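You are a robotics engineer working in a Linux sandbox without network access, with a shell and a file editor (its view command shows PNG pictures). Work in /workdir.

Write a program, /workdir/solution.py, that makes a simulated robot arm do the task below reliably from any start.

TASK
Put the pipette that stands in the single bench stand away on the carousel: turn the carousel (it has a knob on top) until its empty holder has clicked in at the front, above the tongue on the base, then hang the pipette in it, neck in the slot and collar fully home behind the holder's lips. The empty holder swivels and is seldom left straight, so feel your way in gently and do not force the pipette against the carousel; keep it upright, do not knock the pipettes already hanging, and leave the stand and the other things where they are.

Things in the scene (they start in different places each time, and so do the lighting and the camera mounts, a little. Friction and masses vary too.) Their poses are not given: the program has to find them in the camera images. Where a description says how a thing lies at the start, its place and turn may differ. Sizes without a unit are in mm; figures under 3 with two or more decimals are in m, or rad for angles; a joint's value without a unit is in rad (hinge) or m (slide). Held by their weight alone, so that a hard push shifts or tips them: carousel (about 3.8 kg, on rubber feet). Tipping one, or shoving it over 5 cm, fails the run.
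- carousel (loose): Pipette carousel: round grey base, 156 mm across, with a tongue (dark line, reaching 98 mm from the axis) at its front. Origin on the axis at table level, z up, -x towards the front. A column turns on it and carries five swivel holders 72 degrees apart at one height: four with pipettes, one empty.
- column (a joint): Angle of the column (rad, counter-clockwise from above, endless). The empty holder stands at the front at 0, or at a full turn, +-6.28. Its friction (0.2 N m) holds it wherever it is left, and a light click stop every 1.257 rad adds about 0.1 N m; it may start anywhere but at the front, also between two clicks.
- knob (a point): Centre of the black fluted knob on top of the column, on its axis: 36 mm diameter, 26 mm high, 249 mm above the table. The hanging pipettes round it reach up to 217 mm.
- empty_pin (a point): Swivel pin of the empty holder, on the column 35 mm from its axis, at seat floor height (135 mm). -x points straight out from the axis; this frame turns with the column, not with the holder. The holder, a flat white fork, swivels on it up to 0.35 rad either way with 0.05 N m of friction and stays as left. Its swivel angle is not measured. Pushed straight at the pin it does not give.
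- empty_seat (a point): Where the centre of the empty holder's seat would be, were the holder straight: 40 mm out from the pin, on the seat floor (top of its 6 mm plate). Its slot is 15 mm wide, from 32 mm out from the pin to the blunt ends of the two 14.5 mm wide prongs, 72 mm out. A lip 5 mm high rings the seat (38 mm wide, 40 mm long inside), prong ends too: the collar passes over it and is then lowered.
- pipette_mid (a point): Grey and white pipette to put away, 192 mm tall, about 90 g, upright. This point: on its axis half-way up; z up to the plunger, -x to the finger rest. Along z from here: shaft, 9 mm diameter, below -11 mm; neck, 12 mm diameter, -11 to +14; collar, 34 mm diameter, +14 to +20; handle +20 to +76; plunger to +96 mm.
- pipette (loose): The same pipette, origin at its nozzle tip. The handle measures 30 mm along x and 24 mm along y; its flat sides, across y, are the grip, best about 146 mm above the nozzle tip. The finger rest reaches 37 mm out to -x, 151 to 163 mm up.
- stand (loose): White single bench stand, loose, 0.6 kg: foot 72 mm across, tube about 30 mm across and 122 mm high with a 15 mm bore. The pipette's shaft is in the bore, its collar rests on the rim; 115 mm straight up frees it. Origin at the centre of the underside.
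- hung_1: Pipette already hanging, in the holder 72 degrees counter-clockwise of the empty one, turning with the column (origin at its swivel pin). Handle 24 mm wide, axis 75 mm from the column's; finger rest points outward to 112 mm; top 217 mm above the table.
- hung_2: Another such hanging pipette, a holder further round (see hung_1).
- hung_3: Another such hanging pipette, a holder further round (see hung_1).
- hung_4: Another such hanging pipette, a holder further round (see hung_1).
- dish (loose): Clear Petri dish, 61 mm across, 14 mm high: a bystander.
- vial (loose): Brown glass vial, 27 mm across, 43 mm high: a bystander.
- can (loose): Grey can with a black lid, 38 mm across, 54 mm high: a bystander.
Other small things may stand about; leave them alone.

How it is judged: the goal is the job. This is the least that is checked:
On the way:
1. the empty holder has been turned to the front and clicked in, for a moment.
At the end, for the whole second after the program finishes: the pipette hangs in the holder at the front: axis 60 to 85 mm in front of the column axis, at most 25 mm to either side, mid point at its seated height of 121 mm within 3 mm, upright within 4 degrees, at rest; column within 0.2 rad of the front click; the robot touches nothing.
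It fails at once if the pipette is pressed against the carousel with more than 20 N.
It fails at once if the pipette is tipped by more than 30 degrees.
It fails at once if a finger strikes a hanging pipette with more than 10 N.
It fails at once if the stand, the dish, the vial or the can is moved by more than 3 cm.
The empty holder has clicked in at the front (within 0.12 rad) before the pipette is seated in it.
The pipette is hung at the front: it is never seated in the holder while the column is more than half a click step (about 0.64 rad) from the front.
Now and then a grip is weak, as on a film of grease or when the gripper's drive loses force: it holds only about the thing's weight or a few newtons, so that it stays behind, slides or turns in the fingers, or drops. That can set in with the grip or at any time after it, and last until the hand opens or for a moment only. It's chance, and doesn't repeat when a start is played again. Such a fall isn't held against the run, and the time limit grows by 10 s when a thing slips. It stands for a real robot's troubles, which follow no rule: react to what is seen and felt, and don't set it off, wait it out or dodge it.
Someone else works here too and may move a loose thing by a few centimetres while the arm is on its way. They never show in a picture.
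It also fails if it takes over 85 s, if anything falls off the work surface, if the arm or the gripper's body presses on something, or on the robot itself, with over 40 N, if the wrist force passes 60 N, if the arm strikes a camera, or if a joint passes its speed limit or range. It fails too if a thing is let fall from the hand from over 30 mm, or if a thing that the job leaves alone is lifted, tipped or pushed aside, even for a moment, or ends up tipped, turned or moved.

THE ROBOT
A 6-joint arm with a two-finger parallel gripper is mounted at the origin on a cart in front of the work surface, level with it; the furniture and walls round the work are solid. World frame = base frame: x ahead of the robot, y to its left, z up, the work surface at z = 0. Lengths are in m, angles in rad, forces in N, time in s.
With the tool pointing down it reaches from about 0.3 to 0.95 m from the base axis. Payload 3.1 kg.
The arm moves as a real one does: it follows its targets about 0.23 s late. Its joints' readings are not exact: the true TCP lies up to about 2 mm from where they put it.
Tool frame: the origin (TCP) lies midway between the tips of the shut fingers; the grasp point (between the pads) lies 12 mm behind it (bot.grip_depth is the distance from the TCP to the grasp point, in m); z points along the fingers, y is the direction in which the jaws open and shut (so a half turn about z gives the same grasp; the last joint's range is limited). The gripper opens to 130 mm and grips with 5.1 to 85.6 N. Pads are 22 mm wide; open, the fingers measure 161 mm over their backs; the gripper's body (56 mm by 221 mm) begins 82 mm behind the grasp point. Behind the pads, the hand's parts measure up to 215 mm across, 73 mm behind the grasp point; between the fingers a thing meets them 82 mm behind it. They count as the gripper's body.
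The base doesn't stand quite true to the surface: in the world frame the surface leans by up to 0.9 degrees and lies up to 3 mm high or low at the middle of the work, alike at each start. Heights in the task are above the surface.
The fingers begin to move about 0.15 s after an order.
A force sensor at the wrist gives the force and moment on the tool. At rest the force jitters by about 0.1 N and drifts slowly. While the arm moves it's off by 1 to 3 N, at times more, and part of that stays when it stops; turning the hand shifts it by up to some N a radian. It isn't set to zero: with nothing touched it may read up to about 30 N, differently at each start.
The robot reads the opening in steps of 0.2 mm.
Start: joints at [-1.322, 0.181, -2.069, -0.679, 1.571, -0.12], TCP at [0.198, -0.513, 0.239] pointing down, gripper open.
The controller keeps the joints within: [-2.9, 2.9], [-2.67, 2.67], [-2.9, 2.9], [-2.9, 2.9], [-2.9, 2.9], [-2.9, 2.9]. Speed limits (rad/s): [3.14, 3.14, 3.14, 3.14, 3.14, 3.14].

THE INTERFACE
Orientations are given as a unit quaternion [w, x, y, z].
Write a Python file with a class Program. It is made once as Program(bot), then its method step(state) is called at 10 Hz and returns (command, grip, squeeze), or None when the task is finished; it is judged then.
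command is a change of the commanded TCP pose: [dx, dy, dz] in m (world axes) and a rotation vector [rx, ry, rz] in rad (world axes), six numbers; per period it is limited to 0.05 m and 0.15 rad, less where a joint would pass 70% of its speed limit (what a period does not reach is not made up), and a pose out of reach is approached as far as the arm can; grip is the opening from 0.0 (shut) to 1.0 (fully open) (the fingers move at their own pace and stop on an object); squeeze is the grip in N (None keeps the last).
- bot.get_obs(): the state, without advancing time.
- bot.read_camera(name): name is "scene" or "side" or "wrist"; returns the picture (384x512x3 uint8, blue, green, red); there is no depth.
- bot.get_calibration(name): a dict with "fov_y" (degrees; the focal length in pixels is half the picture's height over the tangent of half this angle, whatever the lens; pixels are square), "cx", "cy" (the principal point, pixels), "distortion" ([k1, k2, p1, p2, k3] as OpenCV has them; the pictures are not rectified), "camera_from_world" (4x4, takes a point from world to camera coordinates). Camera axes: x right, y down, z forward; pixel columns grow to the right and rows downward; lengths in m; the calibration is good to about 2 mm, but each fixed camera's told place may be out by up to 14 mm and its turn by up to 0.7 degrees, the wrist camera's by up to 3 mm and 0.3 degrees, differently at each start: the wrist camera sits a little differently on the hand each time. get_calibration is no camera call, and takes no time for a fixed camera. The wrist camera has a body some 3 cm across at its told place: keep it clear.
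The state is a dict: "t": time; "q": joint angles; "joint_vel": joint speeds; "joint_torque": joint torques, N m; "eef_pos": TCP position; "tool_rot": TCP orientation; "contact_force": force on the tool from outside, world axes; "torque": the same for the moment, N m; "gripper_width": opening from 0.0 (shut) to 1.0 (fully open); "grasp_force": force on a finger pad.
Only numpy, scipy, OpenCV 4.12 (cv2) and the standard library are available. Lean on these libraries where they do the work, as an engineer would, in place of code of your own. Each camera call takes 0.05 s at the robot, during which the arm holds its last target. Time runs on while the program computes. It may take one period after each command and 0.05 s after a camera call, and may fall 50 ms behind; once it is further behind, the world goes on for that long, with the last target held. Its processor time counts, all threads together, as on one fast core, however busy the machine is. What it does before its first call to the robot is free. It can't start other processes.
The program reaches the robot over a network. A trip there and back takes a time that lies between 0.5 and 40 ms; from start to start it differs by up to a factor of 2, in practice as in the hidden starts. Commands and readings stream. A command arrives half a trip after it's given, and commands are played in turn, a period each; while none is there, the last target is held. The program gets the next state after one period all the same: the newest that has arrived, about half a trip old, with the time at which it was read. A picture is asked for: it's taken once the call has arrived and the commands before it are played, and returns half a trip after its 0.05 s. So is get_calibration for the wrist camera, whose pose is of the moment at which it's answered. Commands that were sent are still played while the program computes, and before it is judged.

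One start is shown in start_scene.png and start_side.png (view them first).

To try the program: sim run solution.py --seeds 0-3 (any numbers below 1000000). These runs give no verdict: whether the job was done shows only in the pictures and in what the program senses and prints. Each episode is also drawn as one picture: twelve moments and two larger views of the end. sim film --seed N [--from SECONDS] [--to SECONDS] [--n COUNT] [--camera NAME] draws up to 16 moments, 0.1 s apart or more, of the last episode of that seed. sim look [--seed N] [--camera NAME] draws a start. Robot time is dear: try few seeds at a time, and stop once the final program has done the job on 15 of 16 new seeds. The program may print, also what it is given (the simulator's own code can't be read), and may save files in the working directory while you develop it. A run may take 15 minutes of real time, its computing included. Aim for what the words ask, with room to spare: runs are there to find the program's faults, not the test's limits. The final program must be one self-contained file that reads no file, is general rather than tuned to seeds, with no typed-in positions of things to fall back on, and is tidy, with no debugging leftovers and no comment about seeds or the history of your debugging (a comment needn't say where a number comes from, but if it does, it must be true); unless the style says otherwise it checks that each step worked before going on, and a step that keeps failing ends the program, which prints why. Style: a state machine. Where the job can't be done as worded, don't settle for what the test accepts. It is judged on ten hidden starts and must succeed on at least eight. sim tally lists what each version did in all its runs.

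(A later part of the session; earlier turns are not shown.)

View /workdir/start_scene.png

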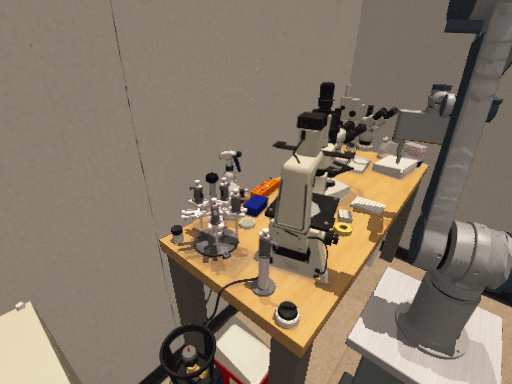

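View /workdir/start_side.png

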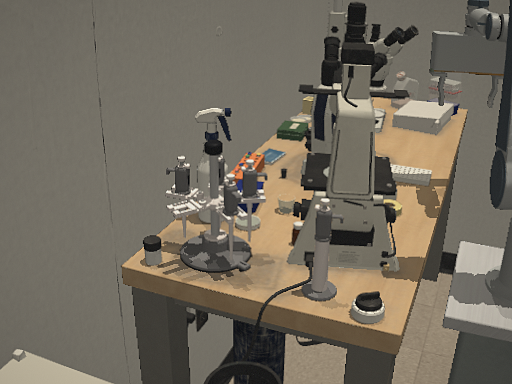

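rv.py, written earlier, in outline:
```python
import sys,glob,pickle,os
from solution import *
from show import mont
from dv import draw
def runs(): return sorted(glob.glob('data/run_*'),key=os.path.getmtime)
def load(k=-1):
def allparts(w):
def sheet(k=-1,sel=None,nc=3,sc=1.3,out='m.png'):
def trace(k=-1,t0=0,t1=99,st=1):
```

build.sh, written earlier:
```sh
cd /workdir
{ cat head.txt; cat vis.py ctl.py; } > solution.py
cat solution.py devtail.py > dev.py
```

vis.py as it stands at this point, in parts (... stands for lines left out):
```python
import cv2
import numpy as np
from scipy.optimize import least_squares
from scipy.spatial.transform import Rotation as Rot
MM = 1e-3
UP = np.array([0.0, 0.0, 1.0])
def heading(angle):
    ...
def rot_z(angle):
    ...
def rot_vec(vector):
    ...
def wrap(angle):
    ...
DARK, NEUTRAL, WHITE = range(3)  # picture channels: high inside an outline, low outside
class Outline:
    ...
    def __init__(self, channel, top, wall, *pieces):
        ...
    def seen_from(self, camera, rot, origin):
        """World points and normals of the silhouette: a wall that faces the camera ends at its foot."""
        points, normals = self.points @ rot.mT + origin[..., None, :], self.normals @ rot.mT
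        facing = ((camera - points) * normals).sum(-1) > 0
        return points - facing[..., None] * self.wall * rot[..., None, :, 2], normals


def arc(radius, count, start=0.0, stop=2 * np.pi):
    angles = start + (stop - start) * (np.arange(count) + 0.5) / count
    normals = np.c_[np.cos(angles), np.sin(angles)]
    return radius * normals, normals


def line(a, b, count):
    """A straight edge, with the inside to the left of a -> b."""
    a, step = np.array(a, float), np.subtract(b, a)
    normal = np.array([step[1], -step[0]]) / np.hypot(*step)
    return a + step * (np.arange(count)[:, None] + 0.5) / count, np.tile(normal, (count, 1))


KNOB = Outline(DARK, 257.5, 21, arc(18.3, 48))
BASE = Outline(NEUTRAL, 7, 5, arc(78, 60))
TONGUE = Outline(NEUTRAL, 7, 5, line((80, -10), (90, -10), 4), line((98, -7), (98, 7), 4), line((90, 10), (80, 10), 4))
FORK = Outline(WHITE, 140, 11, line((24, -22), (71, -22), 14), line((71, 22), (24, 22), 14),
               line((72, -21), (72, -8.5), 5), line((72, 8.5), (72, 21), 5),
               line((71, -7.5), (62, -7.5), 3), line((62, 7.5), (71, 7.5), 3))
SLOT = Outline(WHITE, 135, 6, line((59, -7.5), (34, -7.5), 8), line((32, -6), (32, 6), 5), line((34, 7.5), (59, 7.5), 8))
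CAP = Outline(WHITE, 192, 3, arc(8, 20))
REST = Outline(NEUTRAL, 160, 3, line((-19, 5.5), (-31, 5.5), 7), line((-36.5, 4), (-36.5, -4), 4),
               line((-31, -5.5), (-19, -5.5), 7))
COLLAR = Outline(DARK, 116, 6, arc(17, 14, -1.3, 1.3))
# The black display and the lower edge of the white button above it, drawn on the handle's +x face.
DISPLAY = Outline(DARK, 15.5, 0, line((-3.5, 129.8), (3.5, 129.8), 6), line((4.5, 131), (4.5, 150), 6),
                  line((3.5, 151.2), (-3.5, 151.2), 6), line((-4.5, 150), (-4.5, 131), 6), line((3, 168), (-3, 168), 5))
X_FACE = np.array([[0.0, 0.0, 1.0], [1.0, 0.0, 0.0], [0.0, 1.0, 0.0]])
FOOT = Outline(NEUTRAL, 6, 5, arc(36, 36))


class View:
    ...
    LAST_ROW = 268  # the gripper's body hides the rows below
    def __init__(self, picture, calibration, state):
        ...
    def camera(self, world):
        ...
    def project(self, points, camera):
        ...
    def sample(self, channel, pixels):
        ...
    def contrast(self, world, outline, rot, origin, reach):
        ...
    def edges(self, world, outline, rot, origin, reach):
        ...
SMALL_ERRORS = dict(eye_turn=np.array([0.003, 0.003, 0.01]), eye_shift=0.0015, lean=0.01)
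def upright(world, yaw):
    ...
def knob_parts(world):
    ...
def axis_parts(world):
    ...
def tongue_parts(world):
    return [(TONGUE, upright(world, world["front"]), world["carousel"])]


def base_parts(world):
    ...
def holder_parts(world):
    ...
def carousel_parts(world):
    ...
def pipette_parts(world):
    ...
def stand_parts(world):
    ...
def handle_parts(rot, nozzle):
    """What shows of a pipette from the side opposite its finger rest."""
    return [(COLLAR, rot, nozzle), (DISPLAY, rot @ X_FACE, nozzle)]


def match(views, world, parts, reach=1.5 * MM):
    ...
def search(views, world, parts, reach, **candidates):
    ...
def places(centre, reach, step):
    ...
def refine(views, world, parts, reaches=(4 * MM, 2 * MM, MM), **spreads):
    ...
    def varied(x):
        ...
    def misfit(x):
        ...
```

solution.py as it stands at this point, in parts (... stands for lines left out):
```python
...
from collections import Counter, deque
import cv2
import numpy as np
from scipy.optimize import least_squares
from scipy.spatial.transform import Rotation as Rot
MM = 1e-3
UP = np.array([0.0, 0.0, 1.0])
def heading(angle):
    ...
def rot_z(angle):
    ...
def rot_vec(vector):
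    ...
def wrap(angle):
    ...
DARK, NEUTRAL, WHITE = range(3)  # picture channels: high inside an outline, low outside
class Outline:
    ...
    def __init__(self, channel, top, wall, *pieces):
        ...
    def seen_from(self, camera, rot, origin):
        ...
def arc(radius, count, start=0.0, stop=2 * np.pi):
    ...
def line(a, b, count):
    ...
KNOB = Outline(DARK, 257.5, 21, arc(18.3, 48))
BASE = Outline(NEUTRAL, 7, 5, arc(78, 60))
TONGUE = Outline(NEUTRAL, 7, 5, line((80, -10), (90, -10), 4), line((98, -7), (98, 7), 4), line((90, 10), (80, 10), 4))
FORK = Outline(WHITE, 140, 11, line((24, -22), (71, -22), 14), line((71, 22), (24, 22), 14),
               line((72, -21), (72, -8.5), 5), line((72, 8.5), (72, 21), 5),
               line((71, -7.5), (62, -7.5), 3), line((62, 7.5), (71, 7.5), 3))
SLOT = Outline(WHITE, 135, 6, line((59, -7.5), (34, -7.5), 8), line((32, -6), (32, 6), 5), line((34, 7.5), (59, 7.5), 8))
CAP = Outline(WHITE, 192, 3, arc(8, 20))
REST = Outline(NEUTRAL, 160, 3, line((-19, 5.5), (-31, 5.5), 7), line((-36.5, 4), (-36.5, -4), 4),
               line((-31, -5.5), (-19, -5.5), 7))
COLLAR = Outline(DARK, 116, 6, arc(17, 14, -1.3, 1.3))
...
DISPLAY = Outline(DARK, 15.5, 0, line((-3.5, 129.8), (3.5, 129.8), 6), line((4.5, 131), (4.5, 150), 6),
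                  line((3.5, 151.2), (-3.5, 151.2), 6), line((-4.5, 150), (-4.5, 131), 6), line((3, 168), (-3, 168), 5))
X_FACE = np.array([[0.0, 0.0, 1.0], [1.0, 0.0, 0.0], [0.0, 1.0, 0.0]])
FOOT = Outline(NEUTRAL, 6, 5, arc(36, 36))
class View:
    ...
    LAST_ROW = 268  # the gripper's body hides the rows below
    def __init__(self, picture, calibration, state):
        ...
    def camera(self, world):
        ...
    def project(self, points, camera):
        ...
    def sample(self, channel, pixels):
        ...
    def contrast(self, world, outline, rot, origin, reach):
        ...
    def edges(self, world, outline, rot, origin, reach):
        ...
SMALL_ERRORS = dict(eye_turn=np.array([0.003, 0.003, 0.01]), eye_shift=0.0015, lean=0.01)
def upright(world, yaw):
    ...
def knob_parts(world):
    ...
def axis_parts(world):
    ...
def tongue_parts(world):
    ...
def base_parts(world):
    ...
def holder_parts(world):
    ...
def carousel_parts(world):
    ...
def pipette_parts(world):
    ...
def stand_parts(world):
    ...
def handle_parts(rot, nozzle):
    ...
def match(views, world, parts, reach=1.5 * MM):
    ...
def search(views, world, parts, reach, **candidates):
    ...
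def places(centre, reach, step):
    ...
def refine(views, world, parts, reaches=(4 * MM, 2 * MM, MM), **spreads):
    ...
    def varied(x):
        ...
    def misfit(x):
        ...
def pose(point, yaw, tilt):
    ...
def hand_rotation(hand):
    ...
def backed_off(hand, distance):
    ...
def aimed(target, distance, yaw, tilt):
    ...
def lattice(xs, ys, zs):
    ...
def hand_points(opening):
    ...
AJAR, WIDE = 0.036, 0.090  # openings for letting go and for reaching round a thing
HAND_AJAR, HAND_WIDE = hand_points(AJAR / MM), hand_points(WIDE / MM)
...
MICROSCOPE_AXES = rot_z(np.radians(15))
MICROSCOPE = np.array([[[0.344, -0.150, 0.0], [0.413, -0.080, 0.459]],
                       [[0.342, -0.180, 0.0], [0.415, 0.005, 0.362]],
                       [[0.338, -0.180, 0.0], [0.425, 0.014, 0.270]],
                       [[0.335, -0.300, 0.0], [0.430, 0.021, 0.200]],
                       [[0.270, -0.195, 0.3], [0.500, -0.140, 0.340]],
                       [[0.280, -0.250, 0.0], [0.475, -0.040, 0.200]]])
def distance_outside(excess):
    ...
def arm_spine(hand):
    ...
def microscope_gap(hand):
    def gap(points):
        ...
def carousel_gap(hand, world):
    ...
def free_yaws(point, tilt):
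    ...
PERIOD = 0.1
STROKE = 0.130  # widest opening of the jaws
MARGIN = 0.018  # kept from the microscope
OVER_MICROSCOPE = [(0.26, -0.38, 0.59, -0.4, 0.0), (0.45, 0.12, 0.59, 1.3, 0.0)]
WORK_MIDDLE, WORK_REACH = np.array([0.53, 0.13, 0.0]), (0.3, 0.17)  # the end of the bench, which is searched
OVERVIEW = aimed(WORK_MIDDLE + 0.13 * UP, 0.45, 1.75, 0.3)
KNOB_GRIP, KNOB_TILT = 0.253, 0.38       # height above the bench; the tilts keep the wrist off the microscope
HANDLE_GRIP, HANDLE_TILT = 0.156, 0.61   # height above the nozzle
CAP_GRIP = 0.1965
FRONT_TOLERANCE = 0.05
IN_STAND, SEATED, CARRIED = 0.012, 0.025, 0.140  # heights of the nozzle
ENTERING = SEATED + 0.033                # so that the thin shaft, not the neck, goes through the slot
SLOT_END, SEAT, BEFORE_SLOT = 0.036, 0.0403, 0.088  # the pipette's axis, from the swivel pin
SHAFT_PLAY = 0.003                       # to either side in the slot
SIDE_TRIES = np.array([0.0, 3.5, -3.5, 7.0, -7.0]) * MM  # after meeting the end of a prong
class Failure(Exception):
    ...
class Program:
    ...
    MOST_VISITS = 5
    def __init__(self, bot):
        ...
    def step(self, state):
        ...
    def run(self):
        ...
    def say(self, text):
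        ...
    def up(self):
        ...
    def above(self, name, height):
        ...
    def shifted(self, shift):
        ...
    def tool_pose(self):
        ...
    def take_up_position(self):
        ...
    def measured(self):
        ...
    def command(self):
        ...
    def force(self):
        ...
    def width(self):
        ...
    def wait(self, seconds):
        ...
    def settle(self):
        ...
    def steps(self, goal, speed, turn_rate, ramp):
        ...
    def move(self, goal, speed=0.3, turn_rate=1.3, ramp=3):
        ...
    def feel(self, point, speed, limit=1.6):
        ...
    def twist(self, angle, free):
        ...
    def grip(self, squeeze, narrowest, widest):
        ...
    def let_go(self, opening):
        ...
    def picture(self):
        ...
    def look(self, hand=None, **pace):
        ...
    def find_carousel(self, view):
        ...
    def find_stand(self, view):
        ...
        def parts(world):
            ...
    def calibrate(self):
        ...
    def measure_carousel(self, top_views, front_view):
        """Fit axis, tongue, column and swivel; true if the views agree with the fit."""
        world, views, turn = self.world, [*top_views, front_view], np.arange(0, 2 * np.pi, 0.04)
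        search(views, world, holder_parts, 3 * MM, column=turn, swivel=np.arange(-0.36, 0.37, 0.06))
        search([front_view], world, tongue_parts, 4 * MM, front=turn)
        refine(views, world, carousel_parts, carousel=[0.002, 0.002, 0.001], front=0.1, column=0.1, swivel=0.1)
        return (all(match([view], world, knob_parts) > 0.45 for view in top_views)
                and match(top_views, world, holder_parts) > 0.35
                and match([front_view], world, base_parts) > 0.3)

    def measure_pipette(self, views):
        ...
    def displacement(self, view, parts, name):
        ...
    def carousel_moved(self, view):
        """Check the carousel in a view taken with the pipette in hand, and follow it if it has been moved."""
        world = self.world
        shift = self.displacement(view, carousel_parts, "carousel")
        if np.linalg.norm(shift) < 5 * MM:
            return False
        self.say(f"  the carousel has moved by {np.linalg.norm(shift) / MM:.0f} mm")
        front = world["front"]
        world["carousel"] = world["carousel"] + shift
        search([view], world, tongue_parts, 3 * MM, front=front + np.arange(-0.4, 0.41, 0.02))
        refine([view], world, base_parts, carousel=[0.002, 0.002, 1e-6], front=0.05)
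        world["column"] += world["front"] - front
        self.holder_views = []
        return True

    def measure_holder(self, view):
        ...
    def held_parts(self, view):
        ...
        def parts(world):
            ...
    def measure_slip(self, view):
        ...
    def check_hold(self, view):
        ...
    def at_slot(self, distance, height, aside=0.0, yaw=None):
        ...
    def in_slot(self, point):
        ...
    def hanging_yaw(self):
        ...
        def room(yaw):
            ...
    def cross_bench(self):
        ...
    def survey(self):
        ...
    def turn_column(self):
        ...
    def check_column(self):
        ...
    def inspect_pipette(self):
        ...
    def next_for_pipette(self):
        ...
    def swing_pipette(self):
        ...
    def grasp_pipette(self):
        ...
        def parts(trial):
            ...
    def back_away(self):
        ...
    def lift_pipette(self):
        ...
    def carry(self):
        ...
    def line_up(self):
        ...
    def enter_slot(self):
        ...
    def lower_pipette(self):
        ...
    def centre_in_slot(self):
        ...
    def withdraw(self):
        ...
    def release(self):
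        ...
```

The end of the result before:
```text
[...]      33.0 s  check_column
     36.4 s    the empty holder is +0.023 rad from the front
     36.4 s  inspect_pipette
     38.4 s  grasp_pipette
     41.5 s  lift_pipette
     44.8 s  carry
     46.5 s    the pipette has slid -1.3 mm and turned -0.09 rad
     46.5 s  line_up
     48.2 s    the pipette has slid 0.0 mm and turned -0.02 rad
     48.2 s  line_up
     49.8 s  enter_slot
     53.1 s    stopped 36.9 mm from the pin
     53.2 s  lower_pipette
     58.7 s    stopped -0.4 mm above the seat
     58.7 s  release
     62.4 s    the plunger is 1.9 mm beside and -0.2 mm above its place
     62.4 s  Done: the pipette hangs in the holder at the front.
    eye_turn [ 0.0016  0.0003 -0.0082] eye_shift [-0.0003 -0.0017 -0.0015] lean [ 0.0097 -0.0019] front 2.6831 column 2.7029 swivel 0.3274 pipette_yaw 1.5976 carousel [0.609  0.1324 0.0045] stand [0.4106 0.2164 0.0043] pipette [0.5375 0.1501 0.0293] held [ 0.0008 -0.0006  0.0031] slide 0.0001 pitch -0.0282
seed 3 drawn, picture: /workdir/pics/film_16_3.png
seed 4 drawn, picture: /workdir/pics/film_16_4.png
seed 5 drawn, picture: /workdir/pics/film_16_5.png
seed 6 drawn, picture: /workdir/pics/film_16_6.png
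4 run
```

```bash
cd /workdir; python3 -c "
from rv import *
for k in ('6024','5919','6020','5933'):
    log,sh,V=load(k);print(k,gaps(k))
    for i,s in enumerate(sh):
        w=s['world']
        if s['line'][:4] in('surv','turn','chec'): print('  ',i,s['line'],round(s['st']['t'],1),np.round([w['front'],w['column'],w['swivel']],3),[round(float(match([V[i]],w,f)),2) for f in (knob_parts,tongue_parts,holder_parts)])
trace('5919',11,16)
sheet('5933',[0,1,2,3,4,5,6,7,8],3,1.3)"
```

View /workdir/m.png

```text
6024 {'cross_bench': 122, 'survey': 72, 'turn_column': 53, 'check_column': 51, 'inspect_pipette': 47, 'swing_pipette': 46, 'grasp_pipette': 24, 'lift_pipette': 23, 'carry': 31, 'line_up': 38, 'enter_slot': 36, 'lower_pipette': 33, 'release': 33, '': 46}
   0 survey/look 4.3 [0. 0. 0.] [0.74, 0.12, -0.01]
   1 survey/look 6.5 [0. 0. 0.] [0.31, 0.0, -0.03]
   2 survey/look 8.8 [2.723 5.607 0.051] [0.82, 0.29, 0.77]
   3 turn_column/look 11.4 [2.723 5.607 0.051] [-0.02, -0.0, 0.03]
   4 survey/look 13.5 [2.723 5.607 0.051] [0.81, 0.63, 0.7]
   5 survey/look 15.6 [2.723 5.607 0.051] [0.64, 0.26, 0.69]
   6 survey/look 17.8 [2.736 5.595 0.067] [0.8, 0.28, 0.78]
   7 turn_column/look 20.5 [2.736 5.595 0.067] [0.57, -0.02, 0.85]
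   8 turn_column/look 25.9 [2.736 5.595 0.067] [0.56, 0.51, -0.31]
   9 check_column/look 31.9 [2.736 5.595 0.067] [0.86, 0.24, 0.01]
   10 check_column/look 33.3 [2.712 2.793 0.004] [0.43, 0.53, 0.52]
   11 turn_column/look 35.9 [2.712 2.793 0.004] [0.56, 0.23, 0.79]
   12 check_column/look 40.0 [2.712 2.793 0.004] [0.91, 0.14, 0.3]
   13 check_column/look 41.3 [2.725 2.719 0.035] [0.44, 0.47, 0.45]
5919 {'cross_bench': 122, 'survey': 75, 'turn_column': 32, 'check_column': 39, 'inspect_pipette': 56, 'swing_pipette': 48, 'grasp_pipette': 29, 'lift_pipette': 28, 'carry': 38, 'line_up': 33, 'enter_slot': 38, 'lower_pipette': 35, 'release': 35, '': 54}
   0 survey/look 4.3 [0. 0. 0.] [0.49, -0.23, -0.02]
   1 survey/look 6.5 [0. 0. 0.] [0.37, 0.22, -0.07]
   2 survey/look 8.8 [3.351 5.354 0.241] [0.76, 0.26, 0.96]
   3 turn_column/look 11.7 [3.351 5.354 0.241] [0.59, -0.07, 0.78]
   4 check_column/look 18.6 [3.351 5.354 0.241] [0.93, 0.28, 0.17]
   5 check_column/look 20.1 [2.531 3.41  0.159] [0.33, 0.71, 0.64]
   6 turn_column/look 22.5 [2.531 3.41  0.159] [0.63, -0.02, 0.52]
   7 check_column/look 27.8 [2.531 3.41  0.159] [0.61, 0.28, 0.13]
   8 check_column/look 29.1 [2.503 2.517 0.202] [0.21, 0.69, 0.54]
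6020 {'cross_bench': 122, 'survey': 78, 'turn_column': 38, 'check_column': 56, 'inspect_pipette': 45, 'swing_pipette': 35, 'grasp_pipette': 23, 'lift_pipette': 23, 'carry': 31, 'line_up': 52, 'enter_slot': 56, 'lower_pipette': 37, 'release': 36, '': 63}
   0 survey/look 4.3 [0. 0. 0.] [0.81, -0.05, 0.05]
   1 survey/look 6.5 [0. 0. 0.] [0.43, -0.0, -0.09]
   2 survey/look 8.7 [3.219 5.479 0.339] [0.82, 0.0, 0.85]
   3 turn_column/look 11.9 [3.219 5.479 0.339] [0.59, 0.05, 0.88]
   4 check_column/look 19.0 [3.219 5.479 0.339] [0.87, -0.1, -0.03]
   5 check_column/look 20.5 [2.588 3.267 0.294] [0.22, 0.6, 0.72]
   6 turn_column/look 23.0 [2.588 3.267 0.294] [0.67, 0.02, 0.67]
   7 check_column/look 27.9 [2.588 3.267 0.294] [0.92, 0.36, -0.02]
   8 check_column/look 29.3 [2.585 2.589 0.301] [0.29, 0.67, 0.54]
5933 {'cross_bench': 122, 'survey': 76, 'turn_column': 72, 'check_column': 57, 'inspect_pipette': 69, 'grasp_pipette': 43, 'lift_pipette': 42, 'carry': 28, 'line_up': 15, 'enter_slot': 25, 'lower_pipette': 25, 'release': 25, '': 51}
   0 survey/look 4.3 [0. 0. 0.] [0.84, 0.24, 0.06]
   1 survey/look 6.5 [0. 0. 0.] [0.23, 0.08, -0.34]
   2 survey/look 8.7 [2.635 3.818 0.325] [0.81, 0.17, 0.77]
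   3 turn_column/look 11.4 [2.635 3.818 0.325] [0.67, 0.53, 0.25]
   4 check_column/look 17.0 [2.635 3.818 0.325] [0.94, 0.5, 0.06]
   5 check_column/look 18.4 [3.247 2.655 0.314] [0.53, 0.7, 0.77]
   6 turn_column/look 21.4 [3.247 2.655 0.314] [0.6, 0.02, 0.75]
   7 check_column/look 26.1 [3.247 2.655 0.314] [0.97, 0.02, 0.09]
   8 check_column/look 27.5 [2.688 3.233 0.329] [0.43, 0.73, 0.84]
   9 turn_column/look 30.2 [2.688 3.233 0.329] [0.62, -0.01, 0.56]
   10 check_column/look 34.9 [2.688 3.233 0.329] [0.96, 0.51, -0.04]
   11 check_column/look 36.4 [2.686 2.708 0.304] [0.49, 0.74, 0.79]
11.05 turn_column/look/move        [615.6  98.8 277.6  74.8  21.7] [ 0.3 -0.1 23.7 -0.  -0.1] [0. 0. 0.] 0.0 w110.0 g0.0
11.15 turn_column/look/settle/wait [615.4  98.9 268.3  74.9  21.8] [ 0.1  0.  14.4  0.  -0. ] [ 0.5 -0.8 -0.4] 0.01 w110.0 g0.0
11.25 turn_column/look/settle/wait [615.3  99.  261.1  74.9  21.8] [0.  0.1 7.3 0.  0. ] [ 0.1 -0.5 -1. ] 0.0 w110.0 g0.0
11.35 turn_column/look/settle/wait [615.3  99.  256.8  74.9  21.8] [-0.   0.1  2.9  0.   0. ] [-0.1 -0.7 -0.9] -0.0 w110.0 g0.0
11.45 turn_column/look/settle/wait [615.4  99.  254.9  74.9  21.8] [0.1 0.2 1.1 0.  0. ] [ 0.4 -0.3 -0.5] -0.0 w110.0 g0.0
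11.55 turn_column/look/settle      [615.4  99.  254.1  74.9  21.8] [0.1 0.2 0.3 0.  0. ] [ 0.3 -0.6 -0.5] -0.0 w110.0 g0.0
11.65 turn_column/grip/wait        [615.4  99.  253.8  74.9  21.8] [ 0.3  0.1 -0.1  0.1  0. ] [ 0.4 -0.6 -0.6] 0.0 w110.0 g0.0
11.86 turn_column/grip/wait        [615.4  99.  253.5  74.9  21.8] [ 0.3  0.1 -0.4  0.1  0. ] [ 0.4 -0.6 -0.4] 0.0 w110.0 g0.0
11.96 turn_column/grip/wait        [615.3  99.  253.4  74.9  21.8] [ 0.2  0.1 -0.4  0.1  0. ] [ 0.4 -0.6 -0.3] 0.01 w107.9 g0.0
12.06 turn_column/grip             [615.3  99.  253.3  74.9  21.8] [ 0.1  0.1 -0.5  0.1  0. ] [ 0.4 -0.6 -0.5] 0.01 w84.8 g0.0
12.16 turn_column/grip             [615.2  99.  253.3  74.9  21.8] [ 0.1  0.1 -0.5  0.   0. ] [ 0.5 -0.5 -0.4] 0.0 w55.5 g0.0
12.26 turn_column/grip             [615.   99.1 253.2  74.9  21.8] [-0.1  0.2 -0.6  0.   0. ] [-3.6 -0.2  2.2] -0.28 w34.7 g35.0
12.36 turn_column/twist            [615.1  99.1 253.2  74.9  21.8] [-0.   0.2 -0.6  1.3  0. ] [-3.4 -0.5  2.8] -0.28 w34.7 g35.0
12.46 turn_column/twist            [615.   99.1 253.2  74.9  21.8] [-0.   0.2 -0.7  3.9  0. ] [-3.3 -0.5  2.8] -0.28 w34.7 g35.0
12.56 turn_column/twist            [615.   99.1 253.2  74.6  21.8] [-0.1  0.2 -0.7  7.6  0.1] [-1.9 -0.3  3.7] -0.07 w34.7 g35.0
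12.66 turn_column/twist            [614.8  99.1 253.2  73.6  21.9] [-0.2  0.2 -0.8 11.7  0.1] [ 0.8 -2.   2.7] 0.35 w34.7 g35.0
12.76 turn_column/twist            [614.8  99.1 253.2  71.3  21.9] [-0.2  0.2 -0.8 14.7  0.1] [ 0.1 -1.9  3.1] 0.27 w34.7 g35.0
12.86 turn_column/twist            [614.9  99.1 253.2  68.   21.8] [-0.2  0.2 -0.9 16.6  0.1] [-0.3 -1.8  3. ] 0.31 w34.7 g35.0
12.96 turn_column/twist            [614.9  99.1 253.1  63.7  21.8] [-0.1  0.2 -1.  17.5  0. ] [-0.6 -2.2  3.4] 0.23 w34.7 g35.0
13.06 turn_column/twist            [614.9  99.1 253.1  58.8  21.8] [-0.1  0.2 -1.1 17.9  0. ] [-0.8 -2.2  3.5] 0.25 w34.7 g35.0
13.16 turn_column/twist            [614.9  99.1 253.1  53.9  21.8] [-0.1  0.2 -1.1 18.1 -0. ] [-0.2 -2.3  2.5] 0.55 w34.7 g35.0
13.26 turn_column/twist            [614.9  99.  253.   48.8  21.8] [-0.2  0.1 -1.2 18.3  0.1] [ 0.3 -1.6  2.5] 0.63 w34.7 g35.0
13.36 turn_column/twist            [614.9  99.  253.   43.6  21.8] [-0.2  0.2 -1.2 18.3  0. ] [-0.2 -1.8  2. ] 0.64 w34.7 g35.0
13.46 turn_column/twist            [614.9  99.  253.   38.4  21.8] [-0.2  0.1 -1.2 18.3  0. ] [ 0.8 -2.   1.9] 0.76 w34.7 g35.0
13.56 turn_column/twist            [614.9  99.1 253.   33.2  21.8] [-0.2  0.2 -1.3 18.3  0. ] [ 1.2 -2.1  1.2] 0.53 w34.7 g35.0
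13.66 turn_column/twist            [614.8  99.  252.9  28.   21.8] [-0.2  0.1 -1.3 18.3 -0. ] [ 0.6 -1.9  1.6] 0.67 w34.7 g35.0
13.76 turn_column/twist            [614.8  99.  252.9  22.8  21.7] [-0.2  0.1 -1.4 18.3 -0. ] [ 0.4 -2.6  1.2] 0.62 w34.7 g35.0
13.86 turn_column/twist            [614.8  99.  252.8  17.5  21.7] [-0.2  0.1 -1.4 18.3 -0.1] [ 1.4 -2.6  1. ] 0.6 w34.7 g35.0
13.96 turn_column/twist            [614.8  99.  252.8  12.3  21.7] [-0.3  0.1 -1.4 18.3 -0.1] [ 1.  -2.2  1.2] 0.48 w34.7 g35.0
14.06 turn_column/twist            [614.8  99.  252.8   7.1  21.7] [-0.3  0.1 -1.5 18.3 -0.1] [ 0.8 -1.8  1.7] 0.5 w34.7 g35.0
14.16 turn_column/twist            [615.   99.  252.7   1.9  21.7] [ 0.   0.1 -1.7 18.3 -0.1] [-3.8 -2.   5.6] 0.48 w34.7 g35.0
14.26 turn_column/twist            [615.   99.  252.6  -3.4  21.8] [ 0.   0.2 -2.  18.3  0. ] [-3.7 -2.7  5.7] 0.46 w34.7 g35.0
14.36 turn_column/twist            [615.   99.1 252.6  -8.6  21.8] [ 0.1  0.2 -2.2 18.3  0.1] [-4.2 -2.7  5.6] 0.47 w34.7 g35.0
14.46 turn_column/twist            [614.9  99.1 252.6 -13.8  21.8] [ 0.2  0.2 -2.4 18.3  0. ] [-4.  -3.2  5.5] 0.48 w34.7 g35.0
14.56 turn_column/twist            [614.9  99.  252.6 -18.9  21.8] [ 0.1  0.1 -2.6 17.   0. ] [-3.5 -2.3  4.5] 0.91 w34.7 g35.0
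14.66 turn_column/twist            [614.8  99.  252.5 -24.1  21.7] [ 0.1  0.1 -2.6 14.5 -0. ] [-2.9 -2.3  3.3] 0.97 w34.7 g35.0
14.76 turn_column/twist            [614.8  98.9 252.6 -29.   21.7] [ 0.1  0.1 -2.6 10.9 -0. ] [-2.6 -2.5  2.1] 0.87 w34.7 g35.0
14.86 turn_column/twist            [614.7  99.  252.5 -33.1  21.8] [ 0.   0.1 -2.7  6.8 -0. ] [-2.1 -2.   0.8] 0.77 w34.7 g35.0
14.96 turn_column/twist            [614.7  99.  252.5 -36.2  21.8] [-0.   0.1 -2.7  3.7  0. ] [-1.9 -1.9  0.3] 0.58 w34.7 g35.0
15.06 turn_column/twist            [614.7  99.  252.5 -38.   21.8] [-0.1  0.1 -2.6  1.9  0. ] [-1.4 -2.4 -1.2] 0.8 w34.7 g35.0
15.16 turn_column/twist            [614.6  99.  252.6 -39.   21.9] [-0.1  0.1 -2.5  0.8  0.1] [ 0.7 -1.8 -5.1] 0.29 w34.7 g35.0
15.26 turn_column/let_go           [614.5  98.9 252.6 -39.5  21.9] [-0.3  0.  -2.5  0.4  0.1] [ 2.6 -1.4 -8.3] 0.21 w34.7 g35.0
15.36 turn_column/let_go           [614.4  98.9 252.6 -39.7  21.9] [-0.3 -0.  -2.4  0.2  0.1] [  4.   -1.  -11.5] 0.14 w34.7 g35.0
15.46 turn_column/let_go           [614.3  99.  253.1 -40.   21.9] [-0.4  0.1 -2.  -0.2  0.1] [-1.3 -1.  -2. ] 0.15 w36.9 g0.0
15.56 turn_column/let_go           [614.6  99.  255.1 -40.1  21.8] [-0.1  0.1 -0.  -0.2 -0. ] [-0.5 -1.6 -0.6] 0.15 w58.1 g0.0
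15.66 turn_column/move             [614.6  99.  255.2 -40.   21.8] [-0.1  0.1 -8.2 -0.2 -0. ] [-0.5 -1.5 -0.6] 0.16 w64.2 g0.0
15.76 turn_column/move             [614.6  99.  255.2 -40.   21.8] [ -0.1   0.1 -24.9  -0.1  -0. ] [-0.4 -1.2 -0.4] 0.15 w64.9 g0.0
15.86 turn_column/move             [614.3  99.  255.9 -39.9  21.8] [ -0.4   0.1 -40.8  -0.1   0. ] [-0.5 -1.7 -1.4] 0.15 w67.1 g0.0
15.96 turn_column/move             [614.2  98.9 262.6 -39.9  21.9] [ -0.5   0.1 -42.5  -0.    0.1] [-0.5 -1.2 -2.2] 0.16 w90.4 g0.0
```

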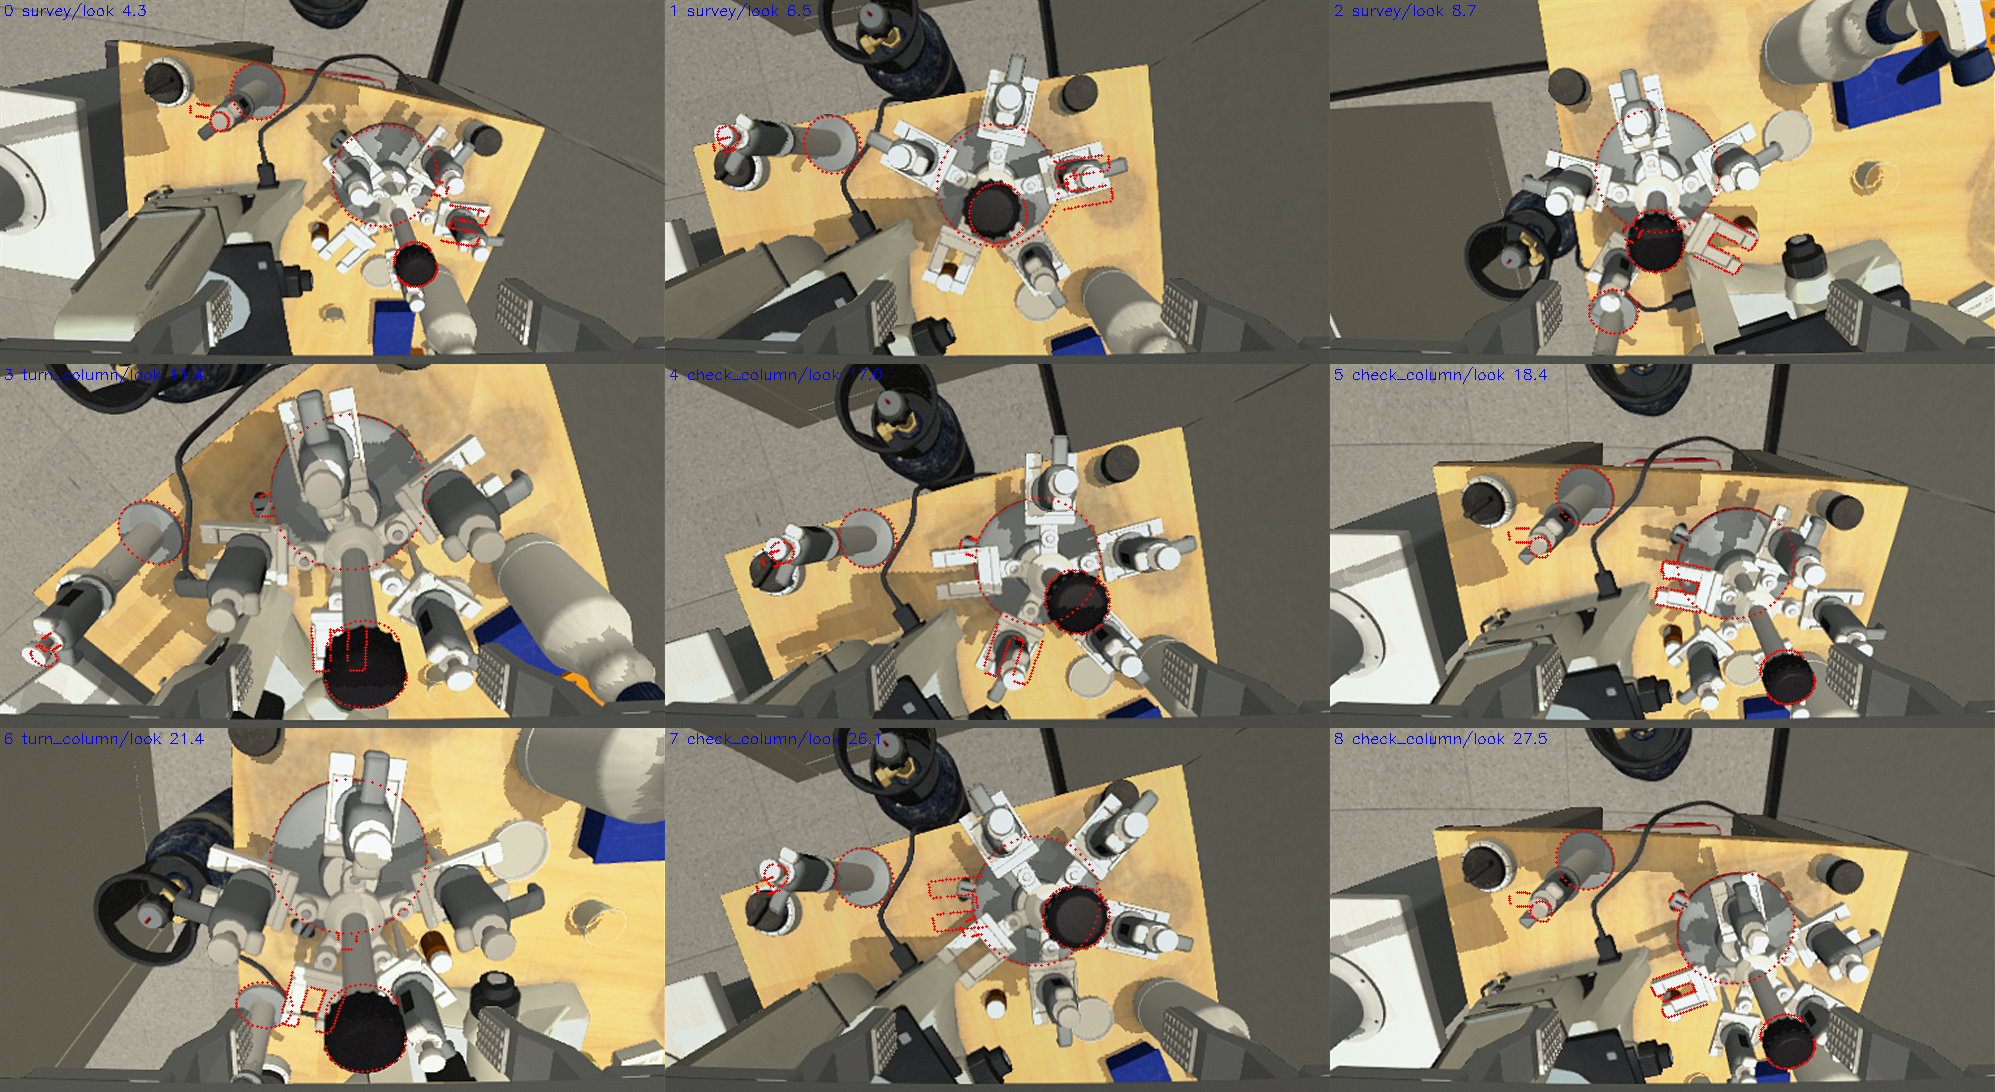

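```bash
cd /workdir; cat > t6.py <<'E'
from rv import *
ims=[];im2=[]
for k in ('2813','6024','5919','6020','5933'):
    log,sh,V=load(k)
    j=[i for i,s in enumerate(sh) if s['line'].startswith('inspect')][0];w=sh[j]['world']
    ln=[i for i,s in enumerate(sh) if s['line'].startswith('line_up')][0]
    for i in (j-1,j,j+1,ln):
        x,y=np.meshgrid(np.arange(60,110,.125),np.arange(20,-20,-.125));P=np.stack([x,y,x*0+7],-1)*MM@upright(w,w['front']).T+w['carousel']
        u=V[i].project(P,V[i].camera(w)).astype(np.float32);im=cv2.remap(sh[i]['im'],u,None,cv2.INTER_CUBIC)
        for a in range(60,110,10):
            for b in (-10,0,10): cv2.circle(im,((a-60)*8,(20-b)*8),1,(0,0,255),-1)
        ims.append(im)
    p=Program(type('B',(),dict(grip_depth=.0115)))
    for i,s in enumerate(sh):
        if 'held' in s['world'] and not s['line'].startswith('rel'):
            w=dict(s['world']);f=p.held_parts(V[i]);g=lambda w:f(w)[1:]
            if s['line']=='grasp_pipette': w0=dict(w);refine([V[i]],w0,g,held=[.003,.002,.003])
            w2=dict(w0,slide=0.,pitch=0.);refine([V[i]],w2,g,(.002,.001),slide=.005,pitch=.03)
            print(k,i,s['line'],'%.2f %.3f | %.2f %.3f'%(w['slide']*1000,w['pitch'],w2['slide']*1000,w2['pitch']),match([V[i]],w2,g).round(2),match([V[i]],w2,lambda w:f(w)[:1]).round(2))
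            if k=='5933': im2.append(draw(V[i],w,f,s['im'],5,(70,110)))
mont(ims,4);mont(im2,4,1,'m2.png')
E
python3 t6.py
```

View /workdir/m.png

View /workdir/m2.png

```text
2813 11 grasp_pipette 0.00 0.000 | -0.01 -0.001 0.88 0.81
2813 12 lift_pipette/look -0.06 -0.012 | -0.20 -0.003 0.88 0.81
2813 13 lift_pipette/look -0.05 -0.002 | -0.15 -0.000 0.88 0.8
2813 14 carry/look -0.03 -0.002 | 0.15 -0.001 0.88 0.84
2813 15 line_up/look -0.01 -0.009 | 0.10 0.001 0.88 0.68
2813 16 lower_pipette/look 0.08 -0.010 | 0.17 0.001 0.88 0.74
2813 17 lower_pipette/look 0.01 -0.014 | -0.10 -0.001 0.88 0.7
2813 18 line_up/look 0.05 -0.010 | 0.01 0.001 0.88 0.69
2813 19 lower_pipette/look 0.10 -0.010 | 0.19 -0.000 0.88 0.69
2813 20 lower_pipette/look 0.05 -0.013 | 0.01 0.001 0.88 0.67
6024 18 grasp_pipette 0.00 0.000 | 0.00 0.005 0.86 0.7
6024 19 lift_pipette/look -0.07 -0.002 | -0.15 0.005 0.86 0.7
6024 20 lift_pipette/look -0.10 0.000 | -0.08 0.005 0.86 0.54
6024 21 carry/look -0.19 -0.012 | 0.06 0.006 0.86 0.7
6024 22 line_up/look -0.04 0.001 | 0.14 0.008 0.86 0.7
6024 23 lower_pipette/look 0.14 -0.016 | 0.39 -0.005 0.86 0.54
6024 24 lower_pipette/look 0.11 -0.014 | 0.06 -0.006 0.86 0.85
5919 13 grasp_pipette 0.00 0.000 | -0.02 0.001 0.73 0.73
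5919 14 lift_pipette/look -0.02 -0.012 | -0.08 -0.004 0.74 0.81
5919 15 lift_pipette/look -0.01 -0.009 | -0.19 -0.001 0.73 0.75
5919 16 carry/look 0.02 -0.010 | 0.06 -0.002 0.71 0.59
5919 17 line_up/look -0.04 -0.013 | 0.14 -0.004 0.69 0.81
5919 18 lower_pipette/look 0.01 -0.011 | 0.16 -0.001 0.68 0.78
5919 19 lower_pipette/look -0.02 -0.012 | 0.09 -0.007 0.67 0.66
6020 13 grasp_pipette 0.00 0.000 | -0.00 0.002 0.85 0.8
6020 14 lift_pipette/look -0.07 -0.010 | -0.19 0.002 0.85 0.84
6020 15 lift_pipette/look -0.05 -0.012 | -0.12 0.000 0.85 0.61
6020 16 carry/look 0.01 -0.006 | 0.25 0.003 0.85 0.88
6020 17 line_up/look 0.02 -0.012 | 0.14 0.003 0.85 0.83
6020 18 lower_pipette/look 0.07 -0.008 | 0.23 -0.002 0.86 0.87
6020 19 lower_pipette/look 0.03 -0.010 | 0.08 -0.002 0.85 0.91
5933 14 grasp_pipette 0.00 0.000 | 0.08 -0.007 0.9 0.75
5933 15 lift_pipette/look -0.04 -0.026 | -0.05 -0.010 0.9 0.81
5933 16 lift_pipette/look -0.00 -0.022 | -0.14 -0.008 0.9 0.76
5933 17 carry/look -1.26 -0.087 | 0.15 -0.006 0.89 0.37
5933 18 line_up/look 0.05 -0.019 | 0.39 -0.007 0.89 0.8
5933 19 line_up/look 0.03 -0.020 | 0.11 -0.008 0.9 0.78
5933 20 lower_pipette/look 0.02 -0.020 | 0.21 -0.008 0.9 0.85
5933 21 lower_pipette/look 0.09 -0.028 | 0.09 -0.007 0.89 0.55
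```

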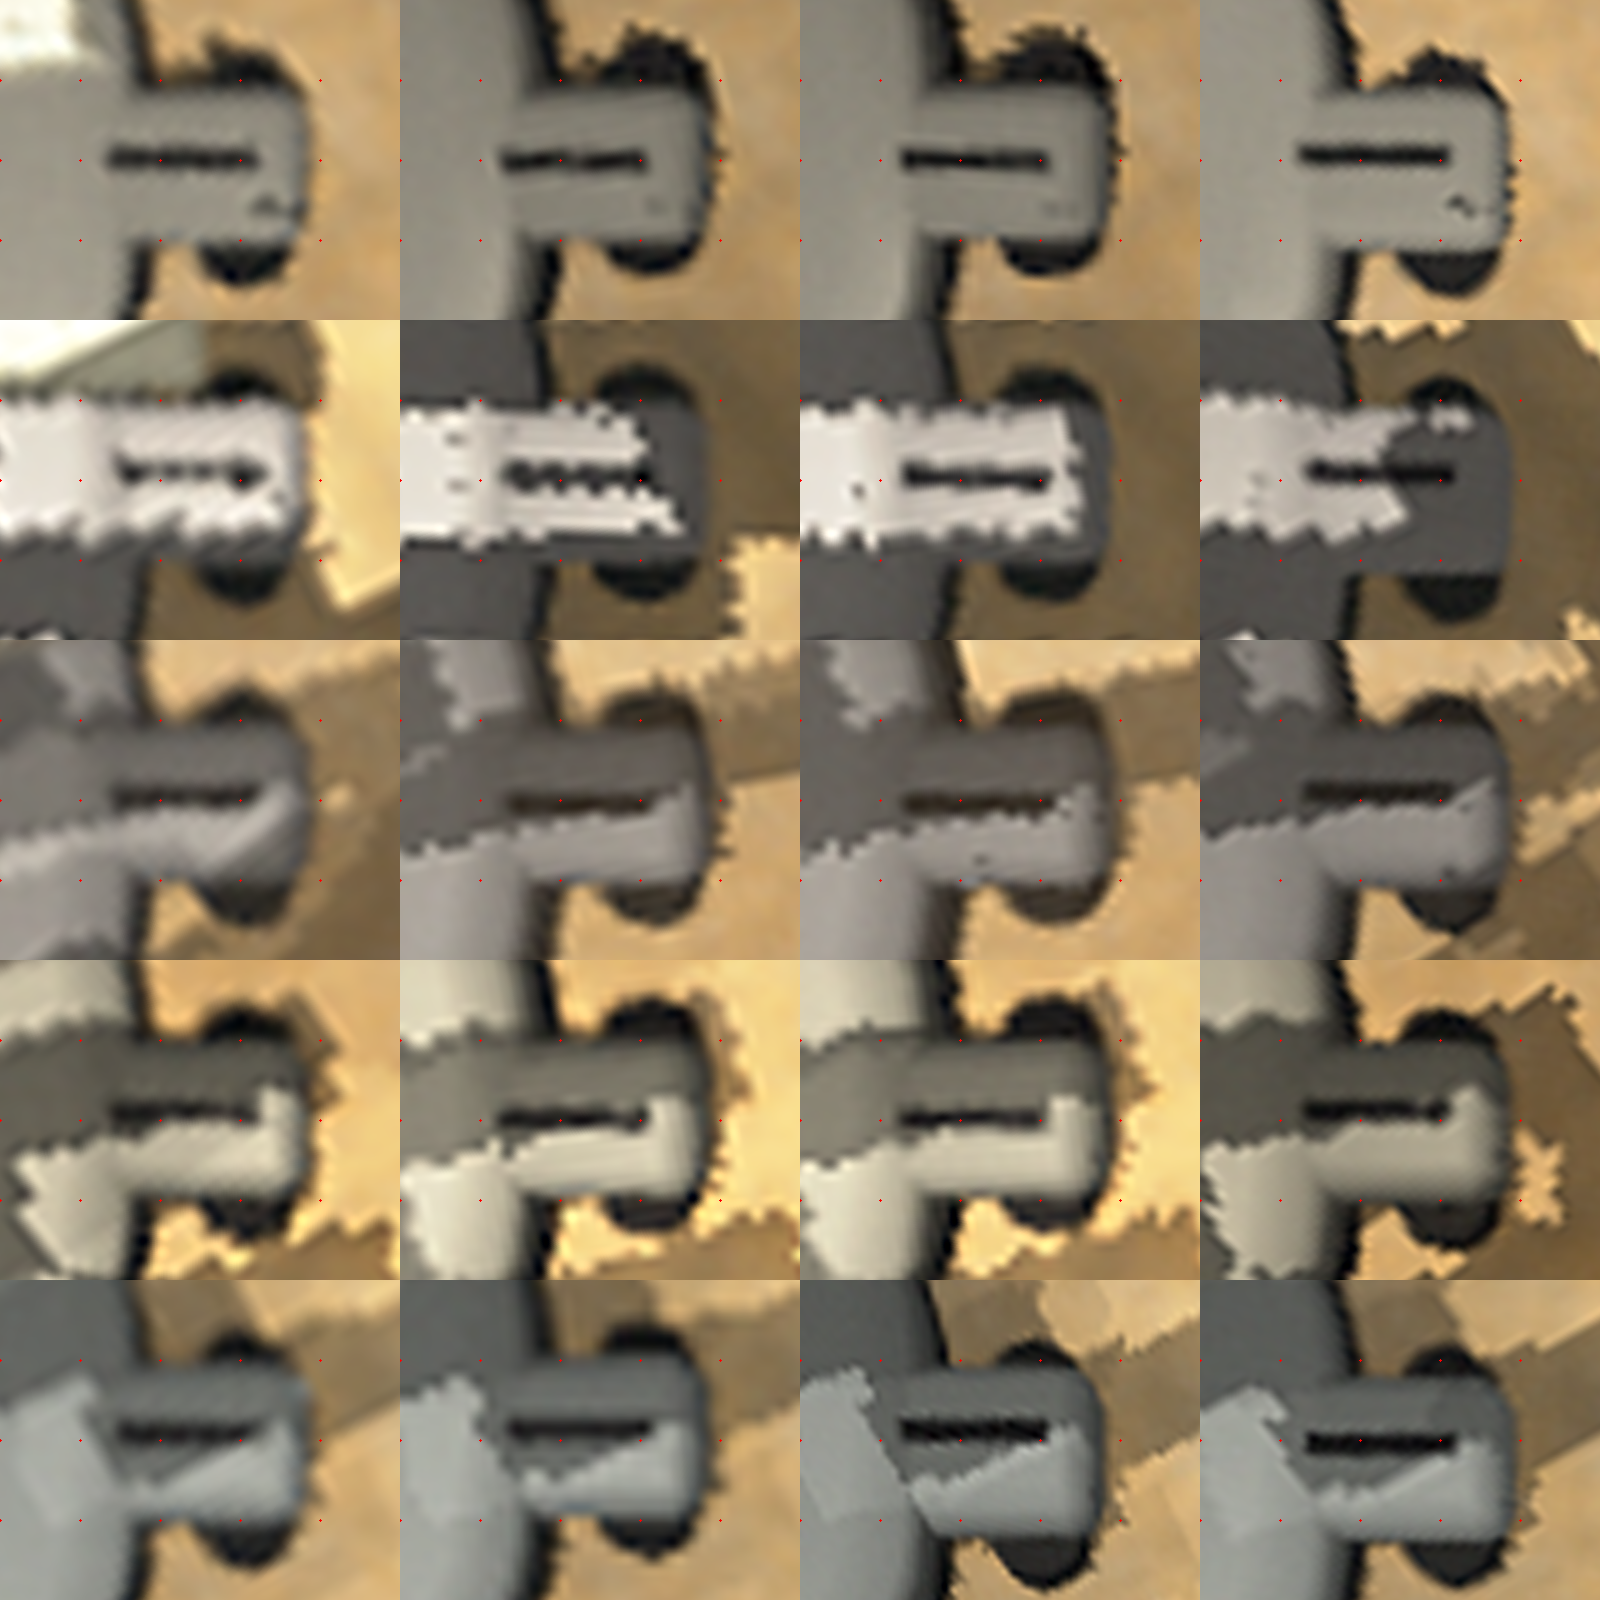

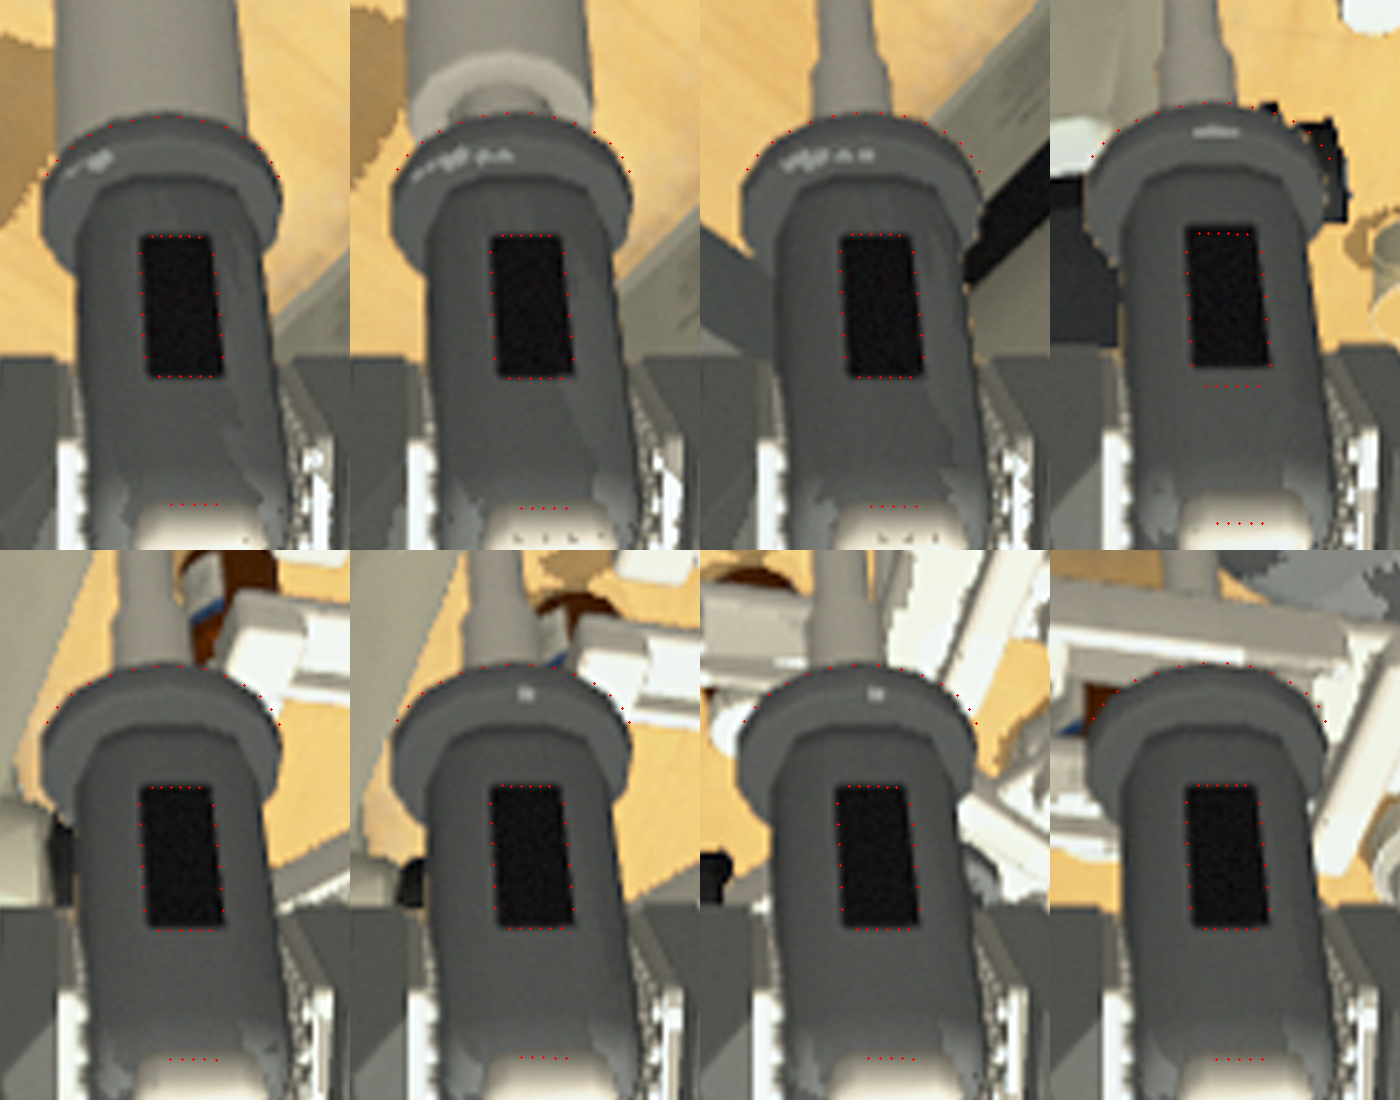

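```bash
cd /workdir; cat > ed.py <<'E'
class F:
    def __init__(s,n): s.n=n;s.t=open(n).read()
    def __call__(s,a,b):
        assert s.t.count(a)==1,(a,s.t.count(a)); s.t=s.t.replace(a,b);open(s.n,'w').write(s.t)
v,g,c=F('vis.py'),F('geo.py'),F('ctl.py')
E
python3 - <<'E'
from ed import *
v('''def arc(radius, count, start=0.0, stop=2 * np.pi):''','''def arc(radius, count, start=0.0, stop=2 * np.pi, centre=(0, 0)):''')
v("return radius * normals, normals","return centre + radius * normals, normals")
v('''TONGUE = Outline(NEUTRAL, 7, 5, line((80, -10), (90, -10), 4), line((98, -7), (98, 7), 4), line((90, 10), (80, 10), 4))
''','''TONGUE_FEET = Outline(NEUTRAL, 5, 4, arc(7, 6, -2.6, -0.3, (91, -8)), line((98, -6), (98, 6), 4), arc(7, 6, 0.3, 2.6, (91, 8)))
TONGUE_LINE = Outline(DARK, 7.5, 0, line((75, -1.3), (91, -1.3), 6), line((91, 1.3), (75, 1.3), 6))
''')
v('''[(TONGUE, upright(world, world["front"]), world["carousel"])]''','''[(outline, upright(world, world["front"]), world["carousel"]) for outline in (TONGUE_FEET, TONGUE_LINE)]''')
v("COLLAR = Outline(DARK, 116, 6, arc(17, 14, -1.3, 1.3))\n","")
v("line((3, 168), (-3, 168), 5)","line((3, 167.6), (-3, 167.6), 5)")
v("[(COLLAR, rot, nozzle), (DISPLAY, rot @ X_FACE, nozzle)]","[(DISPLAY, rot @ X_FACE, nozzle)]")
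c("search([front_view], world, tongue_parts, 4 * MM, front=turn)","search(self.survey_views, world, tongue_parts, 1.8 * MM, front=np.arange(0, 2 * np.pi, 0.01))")
c("search([view], world, tongue_parts, 3 * MM, front=front + np.arange(-0.4, 0.41, 0.02))","search([view], world, tongue_parts, 1.8 * MM, front=front + np.arange(-0.4, 0.41, 0.01))")
E
sh build.sh; cat > t7.py <<'E'
from rv import *
for f in runs()[1:]:
    k=f[-8:-4];log,sh,V=load(k)
    ix=[i for i,s in enumerate(sh) if s['line'].startswith('survey')][-3:];w=dict(sh[ix[-1]]['world']);true=log[-1]['world']['front']
    a=np.arange(0,6.28,.01);S=np.array([match([V[i]],{**w,'front':a},tongue_parts,.0018) for i in ix]);near=abs(wrap(a-true))<.1
    print(k,round(true,3),[(round(float(s[near].max()),2),round(float(s[~near].max()),2),round(float(a[s.argmax()]),2)) for s in [*S,S.mean(0)]])
E
python3 t7.py
```

```text
1502 2.527 [(0.65, 0.36, 2.52), (0.66, 0.39, 2.53), (0.4, 0.38, 2.53), (0.57, 0.34, 2.53)]
2813 2.533 [(0.65, 0.38, 2.53), (0.65, 0.42, 2.53), (0.27, 0.35, 5.51), (0.52, 0.34, 2.53)]
5919 2.501 [(0.57, 0.25, 2.54), (0.61, 0.37, 2.53), (0.36, 0.32, 2.52), (0.51, 0.26, 2.53)]
6020 2.584 [(0.67, 0.35, 2.62), (0.56, 0.3, 2.62), (0.43, 0.29, 2.64), (0.51, 0.28, 2.63)]
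5933 2.683 [(0.43, 0.28, 2.66), (0.04, 0.35, 1.43), (0.24, 0.26, 1.26), (0.18, 0.18, 1.43)]
6024 2.727 [(0.63, 0.3, 2.75), (0.5, 0.4, 2.75), (0.18, 0.2, 3.45), (0.43, 0.2, 2.75)]
```

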